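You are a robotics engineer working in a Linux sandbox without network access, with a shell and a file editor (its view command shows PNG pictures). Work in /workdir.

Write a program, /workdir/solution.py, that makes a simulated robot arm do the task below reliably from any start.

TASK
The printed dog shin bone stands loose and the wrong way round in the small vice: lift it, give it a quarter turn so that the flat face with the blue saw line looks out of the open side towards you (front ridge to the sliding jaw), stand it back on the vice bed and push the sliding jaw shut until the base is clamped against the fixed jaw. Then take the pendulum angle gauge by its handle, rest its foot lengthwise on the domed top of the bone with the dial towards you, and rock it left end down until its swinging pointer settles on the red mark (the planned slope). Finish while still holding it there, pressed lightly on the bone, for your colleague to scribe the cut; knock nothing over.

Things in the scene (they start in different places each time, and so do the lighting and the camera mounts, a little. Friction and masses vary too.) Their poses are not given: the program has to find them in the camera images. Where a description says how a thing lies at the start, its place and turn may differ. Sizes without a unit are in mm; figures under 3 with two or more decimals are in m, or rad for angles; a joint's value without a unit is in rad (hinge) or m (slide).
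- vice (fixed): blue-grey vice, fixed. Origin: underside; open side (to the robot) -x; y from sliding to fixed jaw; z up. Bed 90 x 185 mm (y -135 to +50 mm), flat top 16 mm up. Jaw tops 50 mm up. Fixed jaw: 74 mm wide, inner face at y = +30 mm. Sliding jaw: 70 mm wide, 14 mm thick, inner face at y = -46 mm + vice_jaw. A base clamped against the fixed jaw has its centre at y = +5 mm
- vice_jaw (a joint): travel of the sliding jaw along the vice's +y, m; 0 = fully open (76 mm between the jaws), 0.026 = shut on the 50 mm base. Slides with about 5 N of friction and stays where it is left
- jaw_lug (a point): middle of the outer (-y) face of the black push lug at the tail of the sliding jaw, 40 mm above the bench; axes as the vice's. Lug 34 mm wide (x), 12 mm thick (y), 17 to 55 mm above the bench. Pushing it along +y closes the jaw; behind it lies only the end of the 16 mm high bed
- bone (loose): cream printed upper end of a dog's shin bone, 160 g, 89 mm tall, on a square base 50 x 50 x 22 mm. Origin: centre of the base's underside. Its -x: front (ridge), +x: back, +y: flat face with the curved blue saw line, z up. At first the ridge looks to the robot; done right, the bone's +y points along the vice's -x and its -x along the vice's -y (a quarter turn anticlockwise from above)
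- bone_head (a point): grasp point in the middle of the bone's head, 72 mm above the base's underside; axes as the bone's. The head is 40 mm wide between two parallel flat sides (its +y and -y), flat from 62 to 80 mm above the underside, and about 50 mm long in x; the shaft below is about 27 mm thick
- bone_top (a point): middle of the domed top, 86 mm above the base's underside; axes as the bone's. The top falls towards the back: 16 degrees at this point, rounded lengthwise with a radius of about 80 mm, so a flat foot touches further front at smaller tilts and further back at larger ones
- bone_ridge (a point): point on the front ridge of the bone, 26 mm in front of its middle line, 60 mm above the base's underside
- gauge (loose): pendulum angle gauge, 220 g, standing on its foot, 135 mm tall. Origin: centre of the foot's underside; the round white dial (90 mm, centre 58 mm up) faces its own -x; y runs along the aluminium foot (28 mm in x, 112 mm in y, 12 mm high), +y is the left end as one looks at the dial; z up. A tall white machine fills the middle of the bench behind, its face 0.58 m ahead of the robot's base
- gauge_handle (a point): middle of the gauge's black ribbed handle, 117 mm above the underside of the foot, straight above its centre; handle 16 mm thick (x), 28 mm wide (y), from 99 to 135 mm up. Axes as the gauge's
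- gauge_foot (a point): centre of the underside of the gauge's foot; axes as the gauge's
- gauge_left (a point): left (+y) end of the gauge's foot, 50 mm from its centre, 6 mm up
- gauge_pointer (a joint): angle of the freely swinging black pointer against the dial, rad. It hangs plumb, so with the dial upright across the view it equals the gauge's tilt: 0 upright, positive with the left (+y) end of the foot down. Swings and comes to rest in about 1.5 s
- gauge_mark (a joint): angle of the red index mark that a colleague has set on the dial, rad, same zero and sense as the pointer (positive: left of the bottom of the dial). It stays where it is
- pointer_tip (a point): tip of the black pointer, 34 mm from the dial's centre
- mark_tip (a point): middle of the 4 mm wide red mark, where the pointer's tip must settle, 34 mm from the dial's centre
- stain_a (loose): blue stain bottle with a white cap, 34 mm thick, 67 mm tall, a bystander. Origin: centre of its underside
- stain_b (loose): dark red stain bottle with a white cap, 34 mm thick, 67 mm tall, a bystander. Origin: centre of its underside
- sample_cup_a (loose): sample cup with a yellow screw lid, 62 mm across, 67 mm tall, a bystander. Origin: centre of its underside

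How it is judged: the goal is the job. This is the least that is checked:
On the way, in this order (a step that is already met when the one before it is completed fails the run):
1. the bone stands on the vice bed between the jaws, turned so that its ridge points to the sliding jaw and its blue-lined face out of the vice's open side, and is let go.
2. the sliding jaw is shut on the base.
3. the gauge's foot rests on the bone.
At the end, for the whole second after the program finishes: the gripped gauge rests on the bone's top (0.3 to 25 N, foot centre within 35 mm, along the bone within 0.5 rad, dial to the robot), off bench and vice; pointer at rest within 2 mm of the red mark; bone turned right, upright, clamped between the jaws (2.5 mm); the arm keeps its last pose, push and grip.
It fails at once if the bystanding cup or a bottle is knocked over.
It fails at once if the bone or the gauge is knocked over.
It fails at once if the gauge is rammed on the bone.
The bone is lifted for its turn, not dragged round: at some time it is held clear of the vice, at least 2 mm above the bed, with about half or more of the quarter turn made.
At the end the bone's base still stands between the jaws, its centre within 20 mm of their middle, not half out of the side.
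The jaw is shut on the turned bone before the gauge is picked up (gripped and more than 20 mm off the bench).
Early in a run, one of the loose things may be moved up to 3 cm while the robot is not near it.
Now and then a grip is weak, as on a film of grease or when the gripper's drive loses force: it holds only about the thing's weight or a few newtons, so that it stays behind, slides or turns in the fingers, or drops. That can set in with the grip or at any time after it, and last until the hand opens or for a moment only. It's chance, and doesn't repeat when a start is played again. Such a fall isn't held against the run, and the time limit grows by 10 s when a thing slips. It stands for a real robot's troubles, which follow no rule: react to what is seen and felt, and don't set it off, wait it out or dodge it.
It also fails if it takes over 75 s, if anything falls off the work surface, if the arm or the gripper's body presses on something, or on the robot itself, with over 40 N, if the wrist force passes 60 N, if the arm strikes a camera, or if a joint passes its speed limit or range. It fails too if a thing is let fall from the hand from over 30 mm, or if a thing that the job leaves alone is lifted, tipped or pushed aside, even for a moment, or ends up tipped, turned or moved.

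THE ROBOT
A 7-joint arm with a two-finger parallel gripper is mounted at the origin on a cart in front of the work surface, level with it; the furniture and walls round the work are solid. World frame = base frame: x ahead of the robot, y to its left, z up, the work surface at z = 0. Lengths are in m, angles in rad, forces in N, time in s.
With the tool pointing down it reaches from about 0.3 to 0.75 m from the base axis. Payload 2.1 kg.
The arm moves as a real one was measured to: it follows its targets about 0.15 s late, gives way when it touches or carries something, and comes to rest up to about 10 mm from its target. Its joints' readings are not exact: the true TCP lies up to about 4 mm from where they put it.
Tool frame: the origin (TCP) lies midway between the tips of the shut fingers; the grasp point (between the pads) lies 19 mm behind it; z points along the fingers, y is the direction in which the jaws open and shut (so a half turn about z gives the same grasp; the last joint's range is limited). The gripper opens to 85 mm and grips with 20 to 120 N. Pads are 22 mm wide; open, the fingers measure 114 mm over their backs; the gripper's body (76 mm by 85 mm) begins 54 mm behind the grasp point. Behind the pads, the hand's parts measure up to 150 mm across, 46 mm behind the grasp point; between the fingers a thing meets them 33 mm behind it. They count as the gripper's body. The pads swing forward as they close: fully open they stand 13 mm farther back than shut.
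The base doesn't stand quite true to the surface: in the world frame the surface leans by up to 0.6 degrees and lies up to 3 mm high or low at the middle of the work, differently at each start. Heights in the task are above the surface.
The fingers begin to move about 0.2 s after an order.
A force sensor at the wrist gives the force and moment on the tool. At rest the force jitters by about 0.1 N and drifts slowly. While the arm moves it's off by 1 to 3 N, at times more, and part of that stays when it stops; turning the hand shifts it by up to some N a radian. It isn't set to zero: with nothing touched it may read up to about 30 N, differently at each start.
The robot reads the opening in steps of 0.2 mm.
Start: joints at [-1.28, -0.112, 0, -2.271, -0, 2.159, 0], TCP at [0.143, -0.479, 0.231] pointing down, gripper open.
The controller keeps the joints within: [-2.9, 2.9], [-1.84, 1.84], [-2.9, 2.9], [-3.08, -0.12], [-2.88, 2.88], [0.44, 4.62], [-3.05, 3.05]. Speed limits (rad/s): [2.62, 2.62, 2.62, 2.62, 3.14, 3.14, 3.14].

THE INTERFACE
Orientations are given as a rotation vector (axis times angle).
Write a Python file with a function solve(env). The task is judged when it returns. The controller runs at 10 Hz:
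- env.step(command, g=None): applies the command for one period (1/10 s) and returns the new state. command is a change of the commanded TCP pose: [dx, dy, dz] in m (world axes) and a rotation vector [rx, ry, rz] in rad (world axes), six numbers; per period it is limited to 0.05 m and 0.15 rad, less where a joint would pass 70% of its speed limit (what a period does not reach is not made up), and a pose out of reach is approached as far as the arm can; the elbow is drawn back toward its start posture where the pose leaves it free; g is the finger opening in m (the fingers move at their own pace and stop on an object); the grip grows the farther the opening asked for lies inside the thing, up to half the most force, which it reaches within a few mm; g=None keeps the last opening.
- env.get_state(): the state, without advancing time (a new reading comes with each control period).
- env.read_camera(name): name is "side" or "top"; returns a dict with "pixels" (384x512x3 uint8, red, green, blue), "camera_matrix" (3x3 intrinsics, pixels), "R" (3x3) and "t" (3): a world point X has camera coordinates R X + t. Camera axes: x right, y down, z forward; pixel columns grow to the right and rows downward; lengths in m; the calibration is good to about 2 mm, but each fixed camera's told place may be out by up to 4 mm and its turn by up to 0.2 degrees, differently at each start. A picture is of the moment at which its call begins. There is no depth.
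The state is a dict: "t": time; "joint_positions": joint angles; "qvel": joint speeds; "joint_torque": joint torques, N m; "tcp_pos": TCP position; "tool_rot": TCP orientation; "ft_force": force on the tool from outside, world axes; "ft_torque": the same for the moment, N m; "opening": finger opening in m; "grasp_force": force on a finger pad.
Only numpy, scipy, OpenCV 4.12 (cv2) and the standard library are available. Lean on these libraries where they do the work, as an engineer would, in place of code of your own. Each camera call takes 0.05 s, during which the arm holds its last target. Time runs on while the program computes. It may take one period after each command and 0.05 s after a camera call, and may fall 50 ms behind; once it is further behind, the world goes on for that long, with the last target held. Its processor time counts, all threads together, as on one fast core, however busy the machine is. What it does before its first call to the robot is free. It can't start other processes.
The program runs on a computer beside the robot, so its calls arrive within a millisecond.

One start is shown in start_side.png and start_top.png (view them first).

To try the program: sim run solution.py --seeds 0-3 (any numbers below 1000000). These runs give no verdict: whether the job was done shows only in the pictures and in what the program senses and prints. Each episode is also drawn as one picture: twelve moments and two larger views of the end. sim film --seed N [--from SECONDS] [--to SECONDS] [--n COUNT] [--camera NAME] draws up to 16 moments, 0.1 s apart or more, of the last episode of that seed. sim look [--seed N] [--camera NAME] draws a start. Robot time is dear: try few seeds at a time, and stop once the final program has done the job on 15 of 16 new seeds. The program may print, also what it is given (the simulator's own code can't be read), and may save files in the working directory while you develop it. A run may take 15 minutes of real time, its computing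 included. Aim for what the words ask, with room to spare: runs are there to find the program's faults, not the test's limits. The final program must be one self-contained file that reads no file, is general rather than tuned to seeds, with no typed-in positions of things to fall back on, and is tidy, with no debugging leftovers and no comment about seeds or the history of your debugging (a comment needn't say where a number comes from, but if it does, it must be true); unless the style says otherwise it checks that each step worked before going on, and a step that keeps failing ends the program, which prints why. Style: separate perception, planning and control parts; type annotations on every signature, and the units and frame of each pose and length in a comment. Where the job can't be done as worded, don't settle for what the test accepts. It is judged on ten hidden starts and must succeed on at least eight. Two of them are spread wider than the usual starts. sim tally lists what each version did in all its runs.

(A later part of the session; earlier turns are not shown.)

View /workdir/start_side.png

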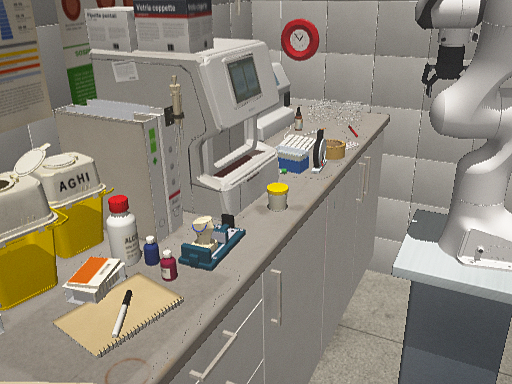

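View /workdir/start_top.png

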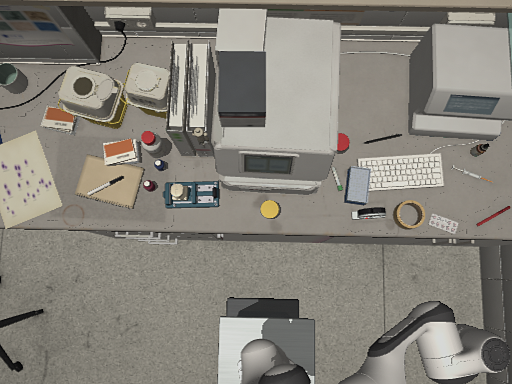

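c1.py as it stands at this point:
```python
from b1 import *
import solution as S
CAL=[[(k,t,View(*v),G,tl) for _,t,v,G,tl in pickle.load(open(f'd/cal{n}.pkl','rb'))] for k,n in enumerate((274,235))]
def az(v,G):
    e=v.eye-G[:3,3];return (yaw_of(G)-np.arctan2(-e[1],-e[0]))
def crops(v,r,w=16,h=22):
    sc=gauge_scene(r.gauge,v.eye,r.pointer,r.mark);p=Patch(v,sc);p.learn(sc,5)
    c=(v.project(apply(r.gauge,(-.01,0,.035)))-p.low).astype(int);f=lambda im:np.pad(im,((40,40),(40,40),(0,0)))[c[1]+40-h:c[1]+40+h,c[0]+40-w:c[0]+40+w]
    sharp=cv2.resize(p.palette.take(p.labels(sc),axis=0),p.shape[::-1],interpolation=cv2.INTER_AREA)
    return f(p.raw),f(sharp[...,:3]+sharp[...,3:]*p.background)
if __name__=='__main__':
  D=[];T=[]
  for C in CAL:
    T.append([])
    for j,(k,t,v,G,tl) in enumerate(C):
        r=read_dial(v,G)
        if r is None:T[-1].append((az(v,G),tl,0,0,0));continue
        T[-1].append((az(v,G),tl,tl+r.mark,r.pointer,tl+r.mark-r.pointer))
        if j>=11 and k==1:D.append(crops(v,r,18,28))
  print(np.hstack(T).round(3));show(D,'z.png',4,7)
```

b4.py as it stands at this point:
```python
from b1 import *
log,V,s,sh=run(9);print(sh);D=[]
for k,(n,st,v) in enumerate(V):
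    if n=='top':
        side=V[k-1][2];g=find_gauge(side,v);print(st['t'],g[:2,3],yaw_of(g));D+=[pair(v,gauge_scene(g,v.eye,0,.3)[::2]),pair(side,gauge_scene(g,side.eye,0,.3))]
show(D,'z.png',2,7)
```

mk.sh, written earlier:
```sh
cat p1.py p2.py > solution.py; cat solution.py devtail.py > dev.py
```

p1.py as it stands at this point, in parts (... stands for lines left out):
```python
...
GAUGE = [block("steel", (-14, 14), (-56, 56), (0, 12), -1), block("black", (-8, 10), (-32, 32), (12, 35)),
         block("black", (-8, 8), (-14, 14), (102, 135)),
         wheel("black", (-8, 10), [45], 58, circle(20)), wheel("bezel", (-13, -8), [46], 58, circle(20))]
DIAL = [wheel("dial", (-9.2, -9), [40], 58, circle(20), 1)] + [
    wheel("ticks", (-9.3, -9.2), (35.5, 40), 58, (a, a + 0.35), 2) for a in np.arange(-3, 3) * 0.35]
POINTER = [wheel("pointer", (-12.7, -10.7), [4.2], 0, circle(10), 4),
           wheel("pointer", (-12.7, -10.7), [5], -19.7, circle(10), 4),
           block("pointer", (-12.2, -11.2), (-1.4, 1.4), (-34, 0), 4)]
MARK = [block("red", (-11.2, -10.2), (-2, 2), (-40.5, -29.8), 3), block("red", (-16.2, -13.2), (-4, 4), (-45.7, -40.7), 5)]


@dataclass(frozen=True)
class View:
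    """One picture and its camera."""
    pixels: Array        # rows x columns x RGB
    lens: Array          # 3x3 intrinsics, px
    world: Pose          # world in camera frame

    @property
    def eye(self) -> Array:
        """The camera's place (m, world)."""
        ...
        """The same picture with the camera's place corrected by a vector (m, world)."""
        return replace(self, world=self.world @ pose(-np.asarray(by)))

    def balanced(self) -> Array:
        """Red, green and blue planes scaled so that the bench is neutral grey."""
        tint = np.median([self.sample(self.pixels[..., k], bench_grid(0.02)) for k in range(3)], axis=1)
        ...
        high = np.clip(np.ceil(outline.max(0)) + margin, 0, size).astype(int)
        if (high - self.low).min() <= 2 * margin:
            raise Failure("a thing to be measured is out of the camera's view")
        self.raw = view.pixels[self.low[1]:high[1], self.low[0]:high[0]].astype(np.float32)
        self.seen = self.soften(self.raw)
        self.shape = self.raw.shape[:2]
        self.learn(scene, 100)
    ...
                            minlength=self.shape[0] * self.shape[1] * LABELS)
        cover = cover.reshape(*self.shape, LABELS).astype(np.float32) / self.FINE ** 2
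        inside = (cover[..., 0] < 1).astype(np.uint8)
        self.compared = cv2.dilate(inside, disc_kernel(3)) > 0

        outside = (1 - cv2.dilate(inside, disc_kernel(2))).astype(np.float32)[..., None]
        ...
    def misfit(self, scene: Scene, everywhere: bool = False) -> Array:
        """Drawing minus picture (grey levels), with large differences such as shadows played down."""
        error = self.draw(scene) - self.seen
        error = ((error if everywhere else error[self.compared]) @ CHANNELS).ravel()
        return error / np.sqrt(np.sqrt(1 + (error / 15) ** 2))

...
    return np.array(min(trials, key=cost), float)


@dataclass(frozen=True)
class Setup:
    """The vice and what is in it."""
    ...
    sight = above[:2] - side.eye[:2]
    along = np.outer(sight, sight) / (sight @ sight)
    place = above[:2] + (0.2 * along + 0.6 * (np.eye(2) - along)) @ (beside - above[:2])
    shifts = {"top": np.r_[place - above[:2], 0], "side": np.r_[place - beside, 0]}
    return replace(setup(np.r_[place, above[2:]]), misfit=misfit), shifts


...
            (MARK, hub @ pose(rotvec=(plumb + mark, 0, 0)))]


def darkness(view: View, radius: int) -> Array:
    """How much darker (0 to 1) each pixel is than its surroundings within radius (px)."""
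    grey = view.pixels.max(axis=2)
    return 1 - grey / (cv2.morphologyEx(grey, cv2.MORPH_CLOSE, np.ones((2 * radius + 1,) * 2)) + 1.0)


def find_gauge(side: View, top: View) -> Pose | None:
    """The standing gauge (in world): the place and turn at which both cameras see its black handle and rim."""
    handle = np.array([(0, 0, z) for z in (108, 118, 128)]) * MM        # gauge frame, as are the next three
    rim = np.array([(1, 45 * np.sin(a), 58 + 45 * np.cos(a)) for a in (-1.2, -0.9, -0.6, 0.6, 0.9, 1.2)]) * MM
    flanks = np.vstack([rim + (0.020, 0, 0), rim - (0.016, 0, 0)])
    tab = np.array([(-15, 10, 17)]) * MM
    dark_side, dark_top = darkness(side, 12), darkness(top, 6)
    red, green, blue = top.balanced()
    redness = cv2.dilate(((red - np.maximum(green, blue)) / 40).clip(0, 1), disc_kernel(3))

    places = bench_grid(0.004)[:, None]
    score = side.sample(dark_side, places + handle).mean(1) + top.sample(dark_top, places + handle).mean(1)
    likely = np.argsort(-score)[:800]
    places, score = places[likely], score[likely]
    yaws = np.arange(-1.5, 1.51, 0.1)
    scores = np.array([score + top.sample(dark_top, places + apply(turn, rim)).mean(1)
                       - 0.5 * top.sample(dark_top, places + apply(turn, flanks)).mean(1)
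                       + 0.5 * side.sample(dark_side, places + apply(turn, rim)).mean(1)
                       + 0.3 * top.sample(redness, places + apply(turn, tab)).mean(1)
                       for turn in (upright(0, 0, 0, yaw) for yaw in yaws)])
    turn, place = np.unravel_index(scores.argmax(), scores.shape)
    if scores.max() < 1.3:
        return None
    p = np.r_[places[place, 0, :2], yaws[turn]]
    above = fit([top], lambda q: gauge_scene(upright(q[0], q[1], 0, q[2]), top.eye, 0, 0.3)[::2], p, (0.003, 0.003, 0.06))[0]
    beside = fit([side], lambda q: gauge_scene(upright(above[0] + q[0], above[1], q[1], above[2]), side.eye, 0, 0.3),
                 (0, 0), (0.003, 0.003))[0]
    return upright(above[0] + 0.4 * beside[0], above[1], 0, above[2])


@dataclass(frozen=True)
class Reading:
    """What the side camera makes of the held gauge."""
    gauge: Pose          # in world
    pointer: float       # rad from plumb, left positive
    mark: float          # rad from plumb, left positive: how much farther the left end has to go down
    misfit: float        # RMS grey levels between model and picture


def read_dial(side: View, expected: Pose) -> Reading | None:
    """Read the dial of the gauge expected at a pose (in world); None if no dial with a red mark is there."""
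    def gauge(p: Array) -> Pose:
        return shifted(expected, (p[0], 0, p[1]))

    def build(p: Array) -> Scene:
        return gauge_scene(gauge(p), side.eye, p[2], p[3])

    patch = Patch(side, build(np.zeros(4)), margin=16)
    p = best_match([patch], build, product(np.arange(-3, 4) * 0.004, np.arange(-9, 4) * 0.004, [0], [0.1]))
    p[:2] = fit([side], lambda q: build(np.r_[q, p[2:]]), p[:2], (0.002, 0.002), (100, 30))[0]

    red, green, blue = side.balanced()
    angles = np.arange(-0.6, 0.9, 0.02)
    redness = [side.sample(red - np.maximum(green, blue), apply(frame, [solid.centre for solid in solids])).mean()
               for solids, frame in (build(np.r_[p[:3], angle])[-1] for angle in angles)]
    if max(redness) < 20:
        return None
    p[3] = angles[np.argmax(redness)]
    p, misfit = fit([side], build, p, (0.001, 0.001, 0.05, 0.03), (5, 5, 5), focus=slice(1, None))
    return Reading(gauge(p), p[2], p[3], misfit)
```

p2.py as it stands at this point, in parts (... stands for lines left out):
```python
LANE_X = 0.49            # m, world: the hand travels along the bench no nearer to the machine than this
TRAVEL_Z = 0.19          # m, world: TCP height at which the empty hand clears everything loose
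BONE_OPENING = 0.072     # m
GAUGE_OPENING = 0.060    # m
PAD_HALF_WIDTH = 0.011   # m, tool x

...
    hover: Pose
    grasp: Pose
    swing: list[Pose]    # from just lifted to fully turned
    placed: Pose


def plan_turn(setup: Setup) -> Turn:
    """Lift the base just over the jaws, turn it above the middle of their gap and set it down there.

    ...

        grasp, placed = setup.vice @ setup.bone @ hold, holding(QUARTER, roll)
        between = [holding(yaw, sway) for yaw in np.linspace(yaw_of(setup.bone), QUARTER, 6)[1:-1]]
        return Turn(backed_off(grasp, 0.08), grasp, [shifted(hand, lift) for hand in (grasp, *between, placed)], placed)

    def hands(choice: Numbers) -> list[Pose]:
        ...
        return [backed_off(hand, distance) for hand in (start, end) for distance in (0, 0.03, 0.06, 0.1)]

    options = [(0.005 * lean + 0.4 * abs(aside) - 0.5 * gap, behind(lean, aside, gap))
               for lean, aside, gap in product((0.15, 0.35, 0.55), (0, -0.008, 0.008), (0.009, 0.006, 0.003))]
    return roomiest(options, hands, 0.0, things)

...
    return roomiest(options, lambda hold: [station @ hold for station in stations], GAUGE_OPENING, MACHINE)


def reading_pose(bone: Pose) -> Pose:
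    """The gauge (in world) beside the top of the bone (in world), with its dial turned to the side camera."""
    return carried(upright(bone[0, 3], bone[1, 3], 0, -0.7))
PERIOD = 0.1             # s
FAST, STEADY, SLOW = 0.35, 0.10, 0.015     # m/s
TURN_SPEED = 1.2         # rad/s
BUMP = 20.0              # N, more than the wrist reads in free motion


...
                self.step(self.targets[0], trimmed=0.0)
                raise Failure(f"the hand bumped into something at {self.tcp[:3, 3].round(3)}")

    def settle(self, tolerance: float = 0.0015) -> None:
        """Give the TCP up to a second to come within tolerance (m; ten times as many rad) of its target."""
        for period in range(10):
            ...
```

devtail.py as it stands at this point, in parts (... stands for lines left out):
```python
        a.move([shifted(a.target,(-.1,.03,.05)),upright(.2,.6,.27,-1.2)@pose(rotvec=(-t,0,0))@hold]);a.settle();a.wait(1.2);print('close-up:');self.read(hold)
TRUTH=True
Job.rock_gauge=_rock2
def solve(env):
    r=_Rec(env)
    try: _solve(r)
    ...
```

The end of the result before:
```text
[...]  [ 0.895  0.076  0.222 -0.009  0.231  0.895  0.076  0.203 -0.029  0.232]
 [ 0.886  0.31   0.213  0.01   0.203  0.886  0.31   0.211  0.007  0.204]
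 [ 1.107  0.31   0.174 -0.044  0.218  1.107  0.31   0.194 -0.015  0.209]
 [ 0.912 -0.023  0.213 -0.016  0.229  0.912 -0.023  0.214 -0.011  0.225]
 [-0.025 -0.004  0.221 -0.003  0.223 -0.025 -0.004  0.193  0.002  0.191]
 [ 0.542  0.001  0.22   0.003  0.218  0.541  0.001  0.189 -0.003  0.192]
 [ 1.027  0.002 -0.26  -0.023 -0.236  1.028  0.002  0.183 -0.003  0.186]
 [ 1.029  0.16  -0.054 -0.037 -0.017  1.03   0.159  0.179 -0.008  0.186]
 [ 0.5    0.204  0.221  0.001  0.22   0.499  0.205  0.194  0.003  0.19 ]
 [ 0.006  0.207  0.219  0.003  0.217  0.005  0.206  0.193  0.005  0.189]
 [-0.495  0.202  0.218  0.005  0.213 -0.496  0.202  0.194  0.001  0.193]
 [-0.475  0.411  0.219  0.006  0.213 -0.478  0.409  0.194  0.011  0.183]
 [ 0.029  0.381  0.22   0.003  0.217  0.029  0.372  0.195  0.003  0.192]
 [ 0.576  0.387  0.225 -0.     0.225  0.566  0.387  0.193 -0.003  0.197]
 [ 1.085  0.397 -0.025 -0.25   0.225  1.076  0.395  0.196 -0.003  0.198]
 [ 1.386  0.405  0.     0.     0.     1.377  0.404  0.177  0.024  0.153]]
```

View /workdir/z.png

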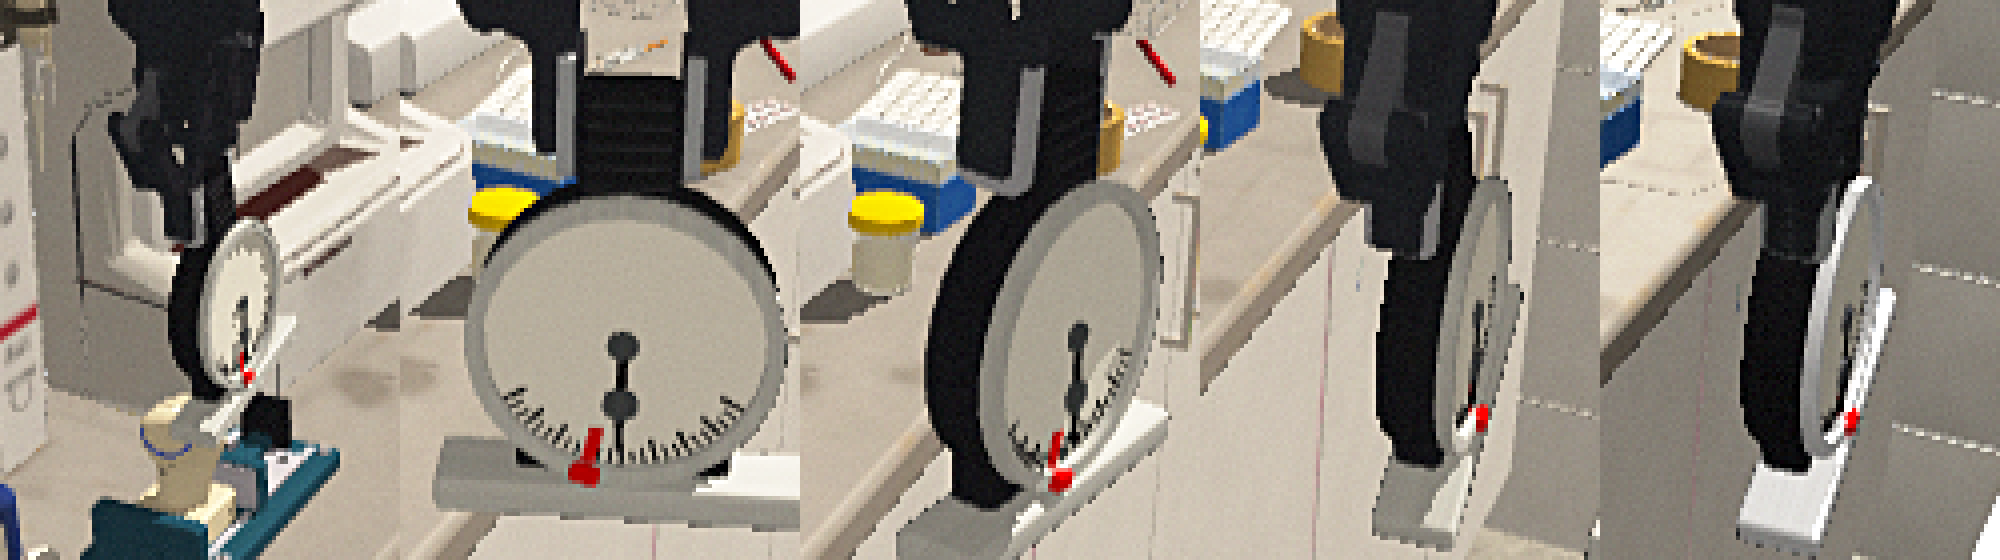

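```bash
cd /workdir; python3 - <<'E'
s=open('p1.py').read()
a=s.index('DIAL = [wheel');b=s.index('@dataclass(frozen=True)\nclass View')
s=s[:a]+'''DIAL = [wheel("dial", (-9.2, -9), [40], 58, circle(20), 1)] + [
    wheel("ticks", (-9.3, -9.2), (36.8, 39), 58, (a, a + 0.35), 2) for a in np.arange(-3, 3) * 0.35]
POINTER = [wheel("pointer", (-12.1, -11.3), [4.4], 0, circle(10), 4),
           wheel("pointer", (-12.5, -11.7), [5], -19, circle(10), 4),
           Solid("pointer", [(x, side * y, z) for x in (-12.5, -11.5) for side in (-1, 1)
                             for y, z in ((1.6, 0), (1, -34.8))], 4)]
MARK = [block("red", (-10.8, -9.8), (-2, 2), (-40.5, -29.5), 3),
        block("red", (-15.2, -12.7), (-4, 4), (-45.7, -40.8), 5)]
# m, world: outline of the machine's tray and screen, which hide the bench behind them from above.
OVERHANG = np.array([(x, side * y, z) for x, y in ((0.572, 0.14), (0.59, 0.172), (0.8, 0.172))
                     for side in (-1, 1) for z in (0.09, 0.27)])


'''+s[b:]
s=s.replace('''    world: Pose          # world in camera frame
''','''    world: Pose          # world in camera frame
    from_above: bool
''')
s=s.replace('''    def balanced(self)''','''    def hidden(self) -> Array:
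        """Mask of the pixels in which the machine may stand in front of things on the bench."""
        mask = np.zeros(self.pixels.shape[:2], np.uint8)
        if self.from_above:
            cv2.fillConvexPoly(mask, cv2.convexHull(np.rint(self.project(OVERHANG)).astype(np.int32)), 1)
        return mask > 0

    def balanced(self)''')
s=s.replace('''        self.raw = view.pixels[self.low[1]:high[1], self.low[0]:high[0]].astype(np.float32)
''','''        window = np.s_[self.low[1]:high[1], self.low[0]:high[0]]
        self.raw = view.pixels[window].astype(np.float32)
        self.visible = ~view.hidden()[window]
''')
s=s.replace("self.compared = cv2.dilate(inside, disc_kernel(3)) > 0","self.compared = self.visible & (cv2.dilate(inside, disc_kernel(3)) > 0)")
s=s.replace("(error if everywhere else error[self.compared])","error[self.visible if everywhere else self.compared]")
s=s.replace("error = (error[self.visible if everywhere else self.compared] @ CHANNELS)","error = (error[self.visible if everywhere else self.compared] @ CHANNELS)")
s=s.replace('''    shifts = {"top": np.r_[place - above[:2], 0], "side": np.r_[place - beside, 0]}
''','''    ray, side_shift = np.r_[place, JAW_TOP] - side.eye, np.r_[place - beside, 0]
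    shifts = {"top": np.r_[place - above[:2], 0], "side": side_shift - ray * (ray @ side_shift) / (ray @ ray)}
''')
a=s.index('def darkness');b=s.index('@dataclass(frozen=True)\nclass Reading')
s=s[:a]+'''def darkness(view: View, radius: int) -> Array:
    """How much darker (0 to 1) each pixel is than its surroundings within radius (px)."""
    grey = view.pixels.max(axis=2)
    dark = 1 - grey / (cv2.morphologyEx(grey, cv2.MORPH_CLOSE, np.ones((2 * radius + 1,) * 2)) + 1.0)
    return np.where(view.hidden(), np.maximum(dark, 0.3), dark)


def redness(view: View) -> Array:
    """How red (0 to 1) each pixel is."""
    red, green, blue = view.balanced()
    return ((red - np.maximum(green, blue)) / (0.5 * red + 20)).clip(0, 1)


def spot_gauge(side: View, top: View) -> Array | None:
    """Rough x, y (m, world) and yaw at which both cameras see a standing gauge's black handle and rim."""
    handle = np.array([(0, 0, z) for z in (108, 118, 128)]) * MM        # gauge frame, as are the next three
    rim = np.array([(1, 45 * np.sin(a), 58 + 45 * np.cos(a)) for a in (-1.2, -0.9, -0.6, 0.6, 0.9, 1.2)]) * MM
    flanks = np.vstack([rim + (0.020, 0, 0), rim - (0.016, 0, 0)])
    tab = np.array([(-15, 9, 16)]) * MM
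    dark_side, dark_top, red_top = darkness(side, 12), darkness(top, 6), cv2.dilate(redness(top), disc_kernel(2))

    places = bench_grid(0.004)[:, None]
    score = side.sample(dark_side, places + handle).mean(1) + top.sample(dark_top, places + handle).mean(1)
    likely = np.argsort(-score)[:800]
    places, score = places[likely], score[likely]
    yaws = np.arange(-1.5, 1.51, 0.1)
    scores = np.array([score + top.sample(dark_top, places + apply(turn, rim)).mean(1)
                       - 0.5 * top.sample(dark_top, places + apply(turn, flanks)).mean(1)
                       + 0.5 * side.sample(dark_side, places + apply(turn, rim)).mean(1)
                       + 0.5 * top.sample(red_top, places + apply(turn, tab)).mean(1)
                       for turn in (upright(0, 0, 0, yaw) for yaw in yaws)])
    turn, place = np.unravel_index(scores.argmax(), scores.shape)
    return np.r_[places[place, 0, :2], yaws[turn]] if scores.max() > 1.3 else None


def find_gauge(side: View, top: View) -> Pose | None:
    """The gauge (in world) if it stands on the bench."""
    def from_top(p: Array) -> Scene:
        return gauge_scene(upright(p[0], p[1], 0, p[2]), top.eye, 0, 0.2)

    def from_side(offset: Array) -> Scene:
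        return gauge_scene(upright(x + offset[0], y, offset[1], yaw), side.eye, 0, 0.2)

    guess = spot_gauge(side, top)
    if guess is None:
        return None
    lengthwise = np.array([-np.sin(guess[2]), np.cos(guess[2]), 0])
    x, y, yaw = min((fit([top], from_top, guess + slide * lengthwise, (0.003, 0.003, 0.06))
                     for slide in (-0.008, 0, 0.008)), key=lambda result: result[1])[0]
    offset, _ = fit([side], from_side, (0, 0), (0.003, 0.003))
    return upright(x + 0.4 * offset[0], y, 0, yaw)


'''+s[b:]
a=s.index('    def gauge(p: Array) -> Pose:')
s=s[:a]+'''    def gauge(p: Array) -> Pose:
        return shifted(expected, (p[0], 0, p[1]))

    def build(p: Array) -> Scene:
        return gauge_scene(gauge(p), side.eye, p[2], p[3])

    if len(build(np.zeros(4))) == 1:
        return None
    # Look for a dark plumb pointer on a light face, with red below it.
    hanging = build(np.zeros(4))[1][1]       # in world: the dial's centre, z plumb
    pointer = apply(hanging, np.array([(-12, 0, z) for z in (2, -2, -9, -17, -21)]) * MM)
    face = apply(hanging, np.array([(-12, y, z) for y, z in ((0, 10), (0, 18), (-12, 0), (12, 0), (-13, -16), (13, -16))]) * MM)
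    angles = np.arange(-0.5, 0.8, 0.03)
    marks = np.array([apply(hanging @ pose(rotvec=(angle, 0, 0)), [solid.centre for solid in MARK]) for angle in angles])
    offsets = np.mgrid[-0.024:0.024:0.001, 0:1, -0.04:0.016:0.001].reshape(3, -1).T[:, None]     # m, world
    dark = darkness(side, 4)
    contrast = side.sample(dark, offsets + pointer).mean(1) - side.sample(dark, offsets + face).mean(1)
    likely = np.argsort(-contrast)[:200]
    red = side.sample(redness(side), offsets[likely, None] + marks).mean(2)
    best = int(np.argmax(contrast[likely] + 0.5 * red.max(1)))
    if contrast[likely[best]] < 0.25 or red[best].max() < 0.25:
        return None
    guess = np.r_[offsets[likely[best], 0, ::2], 0, angles[red[best].argmax()]]
    p, _ = fit([side], build, guess, (0.001, 0.001, 0.05, 0.03), (30, 5, 5), focus=slice(1, None))
    return Reading(gauge(p), p[2], p[3])
'''
s=s.replace("    misfit: float        # RMS grey levels between model and picture\n","")
open('p1.py','w').write(s)

s=open('p2.py').read()
s=s.replace("GAUGE_OPENING = 0.060 ","GAUGE_OPENING = 0.070 ")
s=s.replace("(0.009, 0.006, 0.003))]","(0.011, 0.008, 0.005))]")
a=s.index('def reading_pose');b=s.index('# ====',a)
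s=s[:a]+'''def reading_pose(bone: Pose, eye: Array) -> Pose:
    """The gauge (in world) beside the top of the bone (in world), its dial facing a camera at eye (m, world)."""
    place = carried(bone)[:3, 3]
    return upright(*place, np.arctan2(place[1] - eye[1], place[0] - eye[0]))


def hand_eye_error(picked: Pose, meant: Pose, seen: Pose) -> Array:
    """Where things are for the arm minus where the cameras put them (m, world).

    It follows from how far the bone, picked up at one pose and turned, is seen from where it was meant to be
    put (all in world): the pads centre it sideways, but the error along its x is carried round with it.
    """
    carried_round = np.outer(meant[:2, 0], picked[:2, 0])
    return np.r_[np.linalg.solve(carried_round - np.eye(2), seen[:2, 3] - meant[:2, 3]), 0]


'''+s[b:]
s=s.replace('''    placed: Pose

''','''    placed: Pose
    hold: Pose           # tool in bone frame

''',1)
s=s.replace("return Turn(backed_off(grasp, 0.08), grasp, [shifted(hand, lift) for hand in (grasp, *between, placed)], placed)","swing = [shifted(hand, lift) for hand in (grasp, *between, placed)]\n        return Turn(backed_off(grasp, 0.08), grasp, swing, placed, hold)")
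s=s.replace('''    def settle(self''','''    def reach(self, goal: Pose) -> bool:
        """Go straight to a pose (in world) close to things, and settle. False if the fingers touch one on the way."""
        zero, start = self.force(3), self.target
        for target in trajectory([start, goal], 0.065):
            self.step(target)
            if np.linalg.norm(self.force() - zero) > TOUCH:
                self.unload()
                self.move([start], STEADY)
                return False
        self.settle()
        return True

    def settle(self''')
s=s.replace("BUMP = 20.0              # N, more than the wrist reads in free motion","TOUCH, BUMP = 6.0, 20.0  # N, more than the wrist reads in slow and in fast free motion")
a=s.index('TRIES = 4');
s=s[:a]+'''TRIES = 4
LOAD = 5.0               # N, with which the gauge is pressed on the bone


class Job:
    """The steps of the task. Each is checked by sight or touch, and tried again if it did not work."""

    def __init__(self, env: Any) -> None:
        self.env = env
        self.arm = Arm(env)
        self.camera_shifts = {"side": np.zeros(3), "top": np.zeros(3)}      # m, world
        side = self.view("side")
        self.side_eye = side.eye             # m, world
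        self.setup, self.camera_shifts = find_vice(side, self.view("top"))
        self.cup: Array | None = None        # m, world
        self.gauge: Pose | None = None       # in world, while it stands on the bench

    def say(self, text: str) -> None:
        """Print a line of progress."""
        print(f"[{self.arm.state['t']:4.1f} s] {text}")

    def view(self, name: str) -> View:
        """A fresh picture from a camera."""
        shot = self.env.read_camera(name)
        world = np.vstack([np.c_[shot["R"], shot["t"]], (0, 0, 0, 1)])
        view = View(np.asarray(shot["pixels"]), np.asarray(shot["camera_matrix"]), world, name == "top")
        return view.moved(self.camera_shifts[name])

    def survey(self, expected: Setup, any_turn: bool = False) -> None:
        """Draw the hand back out of the cameras' way and locate jaw, bone, gauge and cup afresh."""
        away = shifted(self.arm.target, (-0.07, 0, 0.05))
        self.arm.move([away, upright(*LOOKOUT, yaw_of(away)) @ POINT_DOWN])
        side, top = self.view("side"), self.view("top")
        self.setup = find_bone([side, top], expected, any_turn)
        self.gauge, self.cup = find_gauge(side, top), find_cup(top)
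        x, y = self.setup.bone[:2, 3] / MM
        self.say(f"jaw {self.setup.jaw / MM:.1f} mm; bone at ({x:.1f}, {y:.1f}) mm in the vice, "
                 f"turned {yaw_of(self.setup.bone):.2f} rad (misfit {self.setup.misfit:.1f})")

    def recalibrate(self, error: Array) -> None:
        """Shift all that the cameras report by a vector (m, world)."""
        self.say(f"hand-eye correction {(error[:2] / MM).round(1)} mm")
        self.camera_shifts = {name: shift + error for name, shift in self.camera_shifts.items()}
        self.setup = replace(self.setup, vice=shifted(self.setup.vice, error))
        self.cup = None if self.cup is None else self.cup + error
        self.gauge = None if self.gauge is None else shifted(self.gauge, error)

    def bone_is_turned(self) -> bool:
        """Whether the bone was last seen turned and well between the jaws."""
        return abs(yaw_of(self.setup.bone) - QUARTER) < 0.3 and abs(self.setup.bone[0, 3]) < 0.015

    def turn_bone(self) -> None:
        """Give the bone its quarter turn."""
        for _ in range(TRIES):
            meant = None
            try:
                meant = self.lift_and_turn()
            except Slipped as slip:
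                self.say(f"no hold on the bone: {slip}")
            picked = self.setup.vice @ self.setup.bone
            self.arm.release(BONE_OPENING)
            self.arm.move([backed_off(self.arm.target, 0.055)], STEADY)
            self.survey(replace(self.setup, bone=upright(0, -0.005, BED_TOP, QUARTER / 2 if meant is None else QUARTER)),
                        any_turn=True)
            if self.bone_is_turned():
                if meant is not None and yaw_of(meant) - yaw_of(picked) > 1.2:
                    error = hand_eye_error(picked, meant, self.setup.vice @ self.setup.bone)
                    self.recalibrate((0.65 * error).clip(-0.007, 0.007))
                return
        raise Failure("the bone could not be turned")

    def lift_and_turn(self) -> Pose:
        """Grip the bone, lift it, turn it and lower it onto the bed. Returns where it should be (in world)."""
        arm = self.arm
        turn = plan_turn(self.setup)
        arm.move([in_lane(turn.hover), turn.hover], opening=BONE_OPENING)
        arm.settle(0.004)
        now = find_bone([self.view("side")], self.setup)
        if np.linalg.norm(now.bone[:3, 3] - self.setup.bone[:3, 3]) > 0.005:
            self.say(f"the bone has been moved {((now.bone - self.setup.bone)[:2, 3] / MM).round(1)}")
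            self.setup = replace(now, jaw=self.setup.jaw)
            turn = plan_turn(self.setup)
        arm.move([backed_off(turn.grasp, 0.045)], STEADY)
        if not (arm.reach(turn.grasp) and arm.grip(HEAD_WIDTH)):
            raise Slipped("its head is not between the pads")
        arm.move(turn.swing[:1], 0.07)
        arm.move(turn.swing[1:], STEADY)
        arm.settle(0.002)
        self.lower_bone(turn)
        return arm.tcp @ np.linalg.inv(turn.hold)

    def lower_bone(self, turn: Turn) -> None:
        """Lower the held bone by touch; if it lands on a jaw, try to either side."""
        arm = self.arm
        depth = turn.swing[-1][2, 3] - turn.placed[2, 3]     # m
        for aside in (0, -0.007, 0.007):                     # m, vice y
            if aside:
                arm.unload()
                arm.move([shifted(turn.swing[-1], aside * self.setup.vice[:3, 1])], STEADY)
                arm.settle(0.002)
            arm.feel(-UP, depth + 0.005, 0.025, 3.5)
            height = arm.tcp[2, 3] - turn.placed[2, 3]
            self.say(f"bone lowered to {height / MM:.1f} mm from the planned height")
            arm.relax()
            if height < JAW_TOP - BED_TOP - 0.007:
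                return
        raise Failure("the base does not go down between the jaws")

    def close_jaw(self) -> None:
        """Push the sliding jaw shut on the base."""
        for _ in range(TRIES):
            stopped = self.push_lug()
            self.survey(Setup(self.setup.vice, JAW_SHUT, upright(self.setup.bone[0, 3], CLAMPED_Y, BED_TOP, QUARTER)))
            if not self.bone_is_turned():
                raise Failure("the bone is no longer standing right")
            if stopped and self.setup.jaw > JAW_SHUT - 0.005 and self.setup.bone[1, 3] > CLAMPED_Y - 0.004:
                return
        raise Failure("the jaw does not shut on the base")

    def push_lug(self) -> bool:
        """Dip the shut fingers behind the lug and push; True if the jaw came to a firm stop."""
        arm = self.arm
        forward = self.setup.vice[:3, 1]
        start = plan_push(self.setup, obstacles(self.cup, self.gauge))
        above = backed_off(start, 0.1)
        arm.move([in_lane(above), above], opening=0.0)
        for _ in range(TRIES):
            arm.move([backed_off(start, 0.045)], STEADY)
            arm.settle(0.002)
            if arm.reach(start):
                break
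            self.say("the fingers came down on the lug")
            start = shifted(start, -0.005 * forward)
        else:
            raise Failure("the fingers do not get behind the lug")
        stopped = arm.feel(forward, JAW_SHUT - self.setup.jaw + 0.03, 0.03, 15.0, arm.force(2))
        self.say(f"stop {stopped} at {((np.linalg.inv(self.setup.vice) @ arm.tcp)[:3, 3] / MM - (0, -109, 0)).round(1)}")
        arm.unload()
        arm.move([shifted(arm.target, -0.005 * forward)], 0.05)
        arm.move([backed_off(arm.target, 0.1)], 0.15)
        return stopped

    def set_gauge(self) -> None:
        """Fetch the gauge and hold it on the bone at the marked slope."""
        bone = self.setup.vice @ upright(self.setup.bone[0, 3], CLAMPED_Y, BED_TOP, QUARTER)
        for _ in range(TRIES):
            if self.gauge is None:
                raise Failure("no standing gauge is to be seen")
            try:
                self.rock_gauge(bone, self.fetch_gauge(self.gauge, bone))
                return
            except Slipped as slip:
                self.say(f"no hold on the gauge: {slip}")
            self.arm.release(GAUGE_OPENING)
            self.arm.move([backed_off(self.arm.target, 0.055)], STEADY)
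            self.survey(self.setup)
        raise Failure("the gauge could not be held")

    def fetch_gauge(self, gauge: Pose, bone: Pose) -> Pose:
        """Grip the standing gauge and bring it to the bone (both in world). Returns tool in gauge frame."""
        arm = self.arm
        hold = plan_gauge_hold(gauge, bone)
        hover = backed_off(gauge @ hold, 0.055)
        arm.move([in_lane(hover, TRAVEL_Z + 0.02), hover], opening=GAUGE_OPENING)
        arm.settle(0.003)
        if not (arm.reach(gauge @ hold) and arm.grip(HANDLE_WIDTH)):
            raise Slipped("its handle is not between the pads")
        arm.move([shifted(gauge, 0.08 * UP) @ hold], 0.12)
        arm.move([carried(gauge) @ hold, reading_pose(bone, self.side_eye) @ hold], 0.28)
        arm.settle(0.004)
        return hold

    def read(self, hold: Pose) -> Reading:
        """Read the dial of the gauge, held as given (tool in gauge frame)."""
        reading = read_dial(self.view("side"), self.arm.tcp @ np.linalg.inv(hold))
        if reading is None:
            raise Failure("the dial of the held gauge cannot be read")
        self.say(f"mark {reading.mark:.3f} pointer {reading.pointer:.3f} shift {((reading.gauge - self.arm.tcp @ np.linalg.inv(hold))[:3, 3] / MM).round(1)} tilt {self.tilt(hold):.3f} total {self.tilt(hold) + reading.mark:.3f}")
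        return reading

    def tilt(self, hold: Pose) -> float:
        """The held gauge's tilt (left end down) going by the arm's joints."""
        gauge = self.arm.tcp @ np.linalg.inv(hold)
        return float(np.arctan2(-gauge[2, 1], gauge[2, 2]))

    def rock_gauge(self, bone: Pose, hold: Pose) -> None:
        """Rest the gauge on the bone (in world) a little short of the slope, and rock it until it reads the mark."""
        arm = self.arm
        reading = self.read(hold)
        slope = self.tilt(hold) + reading.mark
        sag = min(0.0, reading.gauge[2, 3] - (arm.tcp @ np.linalg.inv(hold))[2, 3])
        tilt = max(slope - 0.1, 0.04)
        touching = gauge_on_bone(bone, tilt, slope) @ hold
        arm.move([shifted(touching, (0.022 - sag) * UP)], STEADY)
        arm.wait(0.1)
        offset = (self.read(hold).gauge - arm.tcp @ np.linalg.inv(hold))[:3, 3]
        touching = shifted(touching, -offset * (0.8, 0, 1))
        arm.move([shifted(touching, 0.011 * UP)], 0.04)
        arm.settle()
        zero = arm.force(3)
        if not arm.feel(-UP, 0.03, SLOW, 2.5, zero):
            raise Failure("the gauge's foot does not meet the bone")
        self.say(f"touch at {(arm.tcp[2, 3] - touching[2, 3]) / MM:.1f}")
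        for _ in range(TRIES):
            offset = arm.target[:3, 3] - (gauge_on_bone(bone, tilt, slope) @ hold)[:3, 3]
            path = [shifted(gauge_on_bone(bone, t, slope) @ hold, offset)
                    for t in np.r_[np.linspace(tilt, slope, 3 + int(abs(slope - tilt) / 0.01)), [slope] * 12]]
            arm.press(path, zero, LOAD)
            arm.wait(1.0)
            load = (arm.force(5) - zero)
            reading = self.read(hold)
            self.say(f"load {load.round(1)}")
            miss = float(np.median([0, reading.mark, reading.mark - reading.pointer]))
            tilt = slope
            if abs(miss) > 0.03:
                slope = self.tilt(hold) + 0.8 * miss
            elif abs(self.tilt(hold) - slope) < 0.015 and abs(load[2] - LOAD) < 2.5:
                return
        raise Failure("the pointer does not settle on the mark")


'''+s[s.index('def solve(env'):]
open('p2.py','w').write(s)
s=open('b1.py').read()
s=s.replace("float),f)","float),f,bool(c['R'][2][2]<-.9))");open('b1.py','w').write(s)
s=open('c1.py').read()
s=s.replace("View(*v)","View(*v,False)");open('c1.py','w').write(s)
s=open('devtail.py').read()
s=s.replace("        _pk.dump","        w=G[(G[:,1]>.02)&(G[:,1]<.045)&(G[:,2]<45)&(np.abs(np.r_[1,np.diff(G[:,1])])<.002)];print('weak',w[:6].round(3).tolist(),len(w))\n        _pk.dump");open('devtail.py','w').write(s)
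E
sh mk.sh; export OMP_NUM_THREADS=1; python3 c1.py; python3 b4.py; python3 b1.py | cut -c1-200 | awk '{print}' 
```

```text
[[-0.045  0.005  0.224 -0.007  0.231 -0.045  0.005  0.204  0.003  0.201]
 [-0.013  0.102  0.227 -0.005  0.232 -0.013  0.102  0.199 -0.003  0.202]
 [-0.002  0.205  0.224 -0.009  0.233 -0.002  0.205  0.201 -0.008  0.209]
 [ 0.537  0.203  0.229 -0.007  0.236  0.537  0.203  0.209  0.002  0.207]
 [ 0.921  0.2    0.221  0.027  0.194  0.921  0.2    0.208  0.018  0.19 ]
 [ 1.106  0.201  0.202  0.008  0.193  1.106  0.201  0.206  0.046  0.161]
 [ 1.108  0.109  0.199 -0.     0.199  1.108  0.109  0.23   0.022  0.208]
 [ 0.895  0.076  0.221 -0.008  0.228  0.895  0.076  0.205 -0.02   0.225]
 [ 0.886  0.31   0.205 -0.003  0.209  0.886  0.31   0.209 -0.002  0.211]
 [ 1.107  0.31   0.18  -0.04   0.22   1.107  0.31   0.181 -0.036  0.216]
 [ 0.912 -0.023  0.212 -0.03   0.242  0.912 -0.023  0.212 -0.019  0.231]
 [-0.025 -0.004  0.221  0.     0.221 -0.025 -0.004  0.193  0.003  0.19 ]
 [ 0.542  0.001  0.22   0.003  0.217  0.541  0.001  0.19  -0.002  0.192]
 [ 1.027  0.002  0.195 -0.019  0.214  1.028  0.002  0.183 -0.005  0.189]
 [ 1.029  0.16   0.198 -0.003  0.201  1.03   0.159  0.18  -0.008  0.188]
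 [ 0.5    0.204  0.221  0.001  0.219  0.499  0.205  0.193  0.003  0.19 ]
 [ 0.006  0.207  0.22   0.003  0.217  0.005  0.206  0.194  0.005  0.189]
 [-0.495  0.202  0.217  0.003  0.214 -0.496  0.202  0.191 -0.003  0.194]
 [-0.475  0.411  0.219  0.006  0.213 -0.478  0.409  0.194  0.008  0.186]
 [ 0.029  0.381  0.22   0.003  0.217  0.029  0.372  0.195  0.002  0.193]
 [ 0.576  0.387  0.224 -0.001  0.225  0.566  0.387  0.193 -0.004  0.197]
 [ 1.085  0.397  0.2   -0.008  0.208  1.076  0.395  0.19  -0.009  0.199]
 [ 1.386  0.405  0.179  0.05   0.129  1.377  0.404  0.15   0.013  0.138]]
{'top': array([-0.00181064,  0.00292508,  0.        ]), 'side': array([ 0.00191018, -0.00305214,  0.00604781])}
0.0 [ 0.54846754 -0.0949187 ] 0.6059603453545503
15.0 [ 0.56444338 -0.08896577] 0.4202069429988452
24.3583 [ 0.56454511 -0.08894382] 0.42160204988588096
0 [  5.   3. -33.] [ 6.7  2.2  2.6 14.6  7.9] [ 9.6  3.1  0.4 10.7  8.5] [ 0.48  -0.207  0.3  ] [ 0.517 -0.009] [0.41 0.45 0.21 0.23 0.03]
1 [  4.   2. -63.] [ 6.6  3.8 -2.5  5.6  7.1] [ 6.7  3.8 -2.1  9.4  7.7] [ 0.483 -0.295 -0.34 ] [ 0.488 -0.121] [0.4  0.45 0.21 0.3  0.02]
2 [ 0.  6. -8.] [ 5.3 -0.7  2.9  4.4  9. ] [ 6.8 -2.1  4.6  4.1  9.3] [ 0.5   -0.292 -0.075] [ 0.5   -0.171] 
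3 [ 0. -2.  9.] [-0.3 -0.5 -2.7  8.8  7.5] [-0.3 -0.5 -2.3 11.   8. ] [ 0.474 -0.272  0.284] [ 0.532 -0.046] 
4 [ -1.  -0. -40.] [ 0.2  3.6 -0.7  6.6  7.5] [1.1 2.8 0.2 9.2 7.6] [ 0.493 -0.2   -0.171] [0.502 0.018] 
5 [ 1.  5. 27.] [ 6.6 -1.5 -0.2  4.4  8.4] [ 7.1 -1.6 -0.2  5.6  9.5] [ 0.506  0.001 -0.548] [ 0.501 -0.204] 
6 [  1.  -0. -11.] [-0.   4.5 -1.9 12.9  6.8] [-0.1  4.5 -2.3 10.9  7.4] [ 0.5   -0.218 -0.112] [ 0.484 -0.008] 
7 [ 0.  4. -9.] [ 3.5 -3.5 -0.1  1.4  8. ] [ 3.7 -3.2 -0.2  1.4  9. ] [ 0.526 -0.08   0.57 ] [ 0.48  -0.172] 
8 [ 3.  5. -2.] [ 5.5 -1.4 -1.9 -3.1  7.8] [ 6.2 -1.1 -2.6 -2.3  8.1] [ 0.491  0.012 -0.111] [ 0.513 -0.169] 
9 [ 1. -2.  5.] [ 1.1 -5.9 -2.6  0.2  8.5] [ 1.1 -6.7 -1.9 -2.4  9.1] [ 0.548 -0.094  0.609] [ 0.493 -0.208] 
10 [  1.   0. -20.] [ 3.1 -4.8  0.7  1.   5.5] [ 3.2 -5.4  1.7  3.8  5.7] [ 0.51  -0.264 -0.114] [ 0.514 -0.147] 
11 [ 2. -0.  8.] [ 1.   6.3 -1.3  8.   7.9] [ 2.2  7.8 -2.2 15.7  8.1] [ 0.485 -0.224  0.059] [ 0.56  -0.166] 
12 [  2.  -1. -28.] [ 1.3 -4.9  0.5 10.9  8.6] [ 1.3 -5.2  0.5 12.   9.8] [ 0.485 -0.25  -0.594] [ 0.499 -0.012] 
13 [  2.   2. -28.] [ 4.2 -3.5  0.1  9.6  7.6] [ 4.3 -3.6  0.4 11.8  8.6] [ 0.512 -0.321  0.094] [ 0.526 -0.142] 
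14 [ 1. -2. -3.] [ 1.  -3.9 -2.8  5.9  7.1] [ 1.1 -4.  -2.8 10.5  7.8] [ 0.523 -0.119 -0.44 ] [ 0.488 -0.271] 
15 [  0.   2. -44.] [ 5.7 -5.   0.6  2.4  7.7] [ 5.9 -5.4  1.   2.2  8.3] [ 0.507 -0.333  0.314] [ 0.539 -0.107] 
16 [-2.  6. 23.] [ 4.6 -5.6  0.9 -2.6  8.7] [ 4.6 -5.4  0.7 -1.1  9.8] [ 0.471 -0.309 -0.196] [ 0.509 -0.085] 
17 [ 2.  3. -1.] [ 5.6  2.5 -1.2  7.1  7.3] [ 5.5  2.3 -1.3  9.3  8. ] [ 0.514 -0.319 -0.269] [ 0.48  -0.138] 
18 [-0. -2.  4.] [ 1.3  2.5 -0.3  1.9  7.8] [ 1.5  3.1 -0.6  6.9  8.7] [ 0.484 -0.297  0.007] [ 0.481 -0.163] 
19 [  2.   5. -41.] [ 7.6  2.8  1.7 -2.1  6.8] [8.9 3.3 1.8 2.8 7.6] [ 0.536 -0.142 -0.086] [ 0.526 -0.018] 
20 [  1.   4. -39.] [ 9.2 -0.5 -1.7  2.6  7.7] [ 8.5 -0.5 -1.   6.2  8.3] [ 0.478 -0.249 -0.332] [ 0.549 -0.155] 
21 [  2.   4. -21.] [ 3.5 -1.8 -2.5  5.4  7.6] [ 2.8 -2.1 -2.4  7.1  8.6] [ 0.483 -0.059  0.287] [ 0.516 -0.205] 
22 [-0.  4. 22.] [ 7.1  1.4 -1.1  1.2  7.5] [ 9.2  0.6 -0.2 -0.1  7.8] [ 0.506 -0.276  0.333] [ 0.546 -0.034] 
23 [  2.   7. -15.] [ 4.5 -3.8 -1.5  9.   7.2] [ 4.2 -3.9 -1.6  9.4  7.8] [0.525 0.03  0.613] [ 0.506 -0.175] 
24 [  3.   5. -23.] [ 3.8 -0.6  0.8  6.5  8.4] [ 4.  -0.2  1.2 12.8  9.3] [ 0.477 -0.019  0.194] [ 0.521 -0.188] 
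25 [  1.  -0. -31.] [-2.4 -3.5  3.4 -2.1  7.2] [-1.9 -3.5  3.  -2.9  7.9] [ 0.468 -0.215 -0.249] [0.516 0.026] 
26 [1. 0. 4.] [ 0.6 -0.5  1.7  3.9  8. ] [ 0.9 -0.8  1.9  3.4  8.9] [ 0.539 -0.078 -0.176] [ 0.544 -0.184] 
27 [-0. -1. 29.] [-0.1 -1.7 -3.7 12.8  7.2] [-0.4 -1.8 -3.5  9.5  7.8] [ 0.483 -0.124 -0.225] [ 0.556 -0.171] 
28 [-1. -2.  8.] [ 0.  -3.2  1.1  3.6  8.7] [-0.9 -3.2  1.1  2.7  9.6] [ 0.477 -0.285  0.236] [ 0.488 -0.002] 
29 [1. 2. 0.] [ 4.9  3.9 -1.2 -0.4  7. ] [5.  3.2 0.  2.8 7.6] [ 0.482 -0.209 -0.209] [ 0.534 -0.049] 
30 [ 1.  3. -2.] [ 7.3  3.6 -2.3  3.4  7. ] [ 6.5  3.3 -0.6  8.1  7.3] [ 0.474 -0.334  0.164] [ 0.511 -0.169] 
31 [ 2.  4. -8.] [ 5.7 -6.1 -4.2  8.8  8.6] [ 5.5 -6.  -4.7  8.5  9.2] [ 0.473 -0.322  0.329] [ 0.524 -0.19 ] 
32 [-1.  6. 23.] [ 5.6 -0.9  2.8  2.1  8.2] [ 6.2 -1.4  3.6  3.5  9.3] [ 0.471 -0.273  0.233] [ 0.522 -0.16 ] 
33 [  2.  -2. -17.] [4.6 2.6 0.9 8.5 6.6] [4.4 1.6 1.7 7.8 6.8] [ 0.49  -0.183 -0.06 ] [ 0.528 -0.05 ] 
34 [-1.  5. 29.] [3.5 2.7 1.3 4.8 6.5] [2.9 2.2 2.2 9.4 6.9] [ 0.456 -0.277  0.021] [ 0.539 -0.123] 
35 [-2. -1. 18.] [-0.1  0.9  1.9  0.5  8.2] [ 0.2  0.2  2.3 -1.5  9.1] [ 0.521 -0.068  0.203] [ 0.483 -0.328] 
36 [-0.  4. 17.] [8.1 2.3 1.6 1.3 7.1] [8.1 1.9 1.5 2.5 7.7] [ 0.462 -0.296 -0.01 ] [ 0.51  -0.096] 
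37 [-1.  1. 22.] [-0.5 -1.6  4.4  0.8  7.6] [ 0.3 -1.4  3.9  3.8  8. ] [ 0.468 -0.328 -0.026] [ 0.498 -0.118] 
38 [  2.   4. -62.] [ 9.7 -2.   4.8 17.1  8.9] [11.  -2.6  5.2 12.1 10.2] [ 0.484 -0.332  0.024] [0.503 0.041] 
39 [  3.   4. -29.] [ 1.3 -2.1  1.4  6.9  7.2] [ 3.7 -2.   0.9  7.5  7.5] [ 0.505 -0.035 -0.049] [ 0.498 -0.342] 
[-0.00032044  0.00073284] [0.00234137 0.00414458]
```

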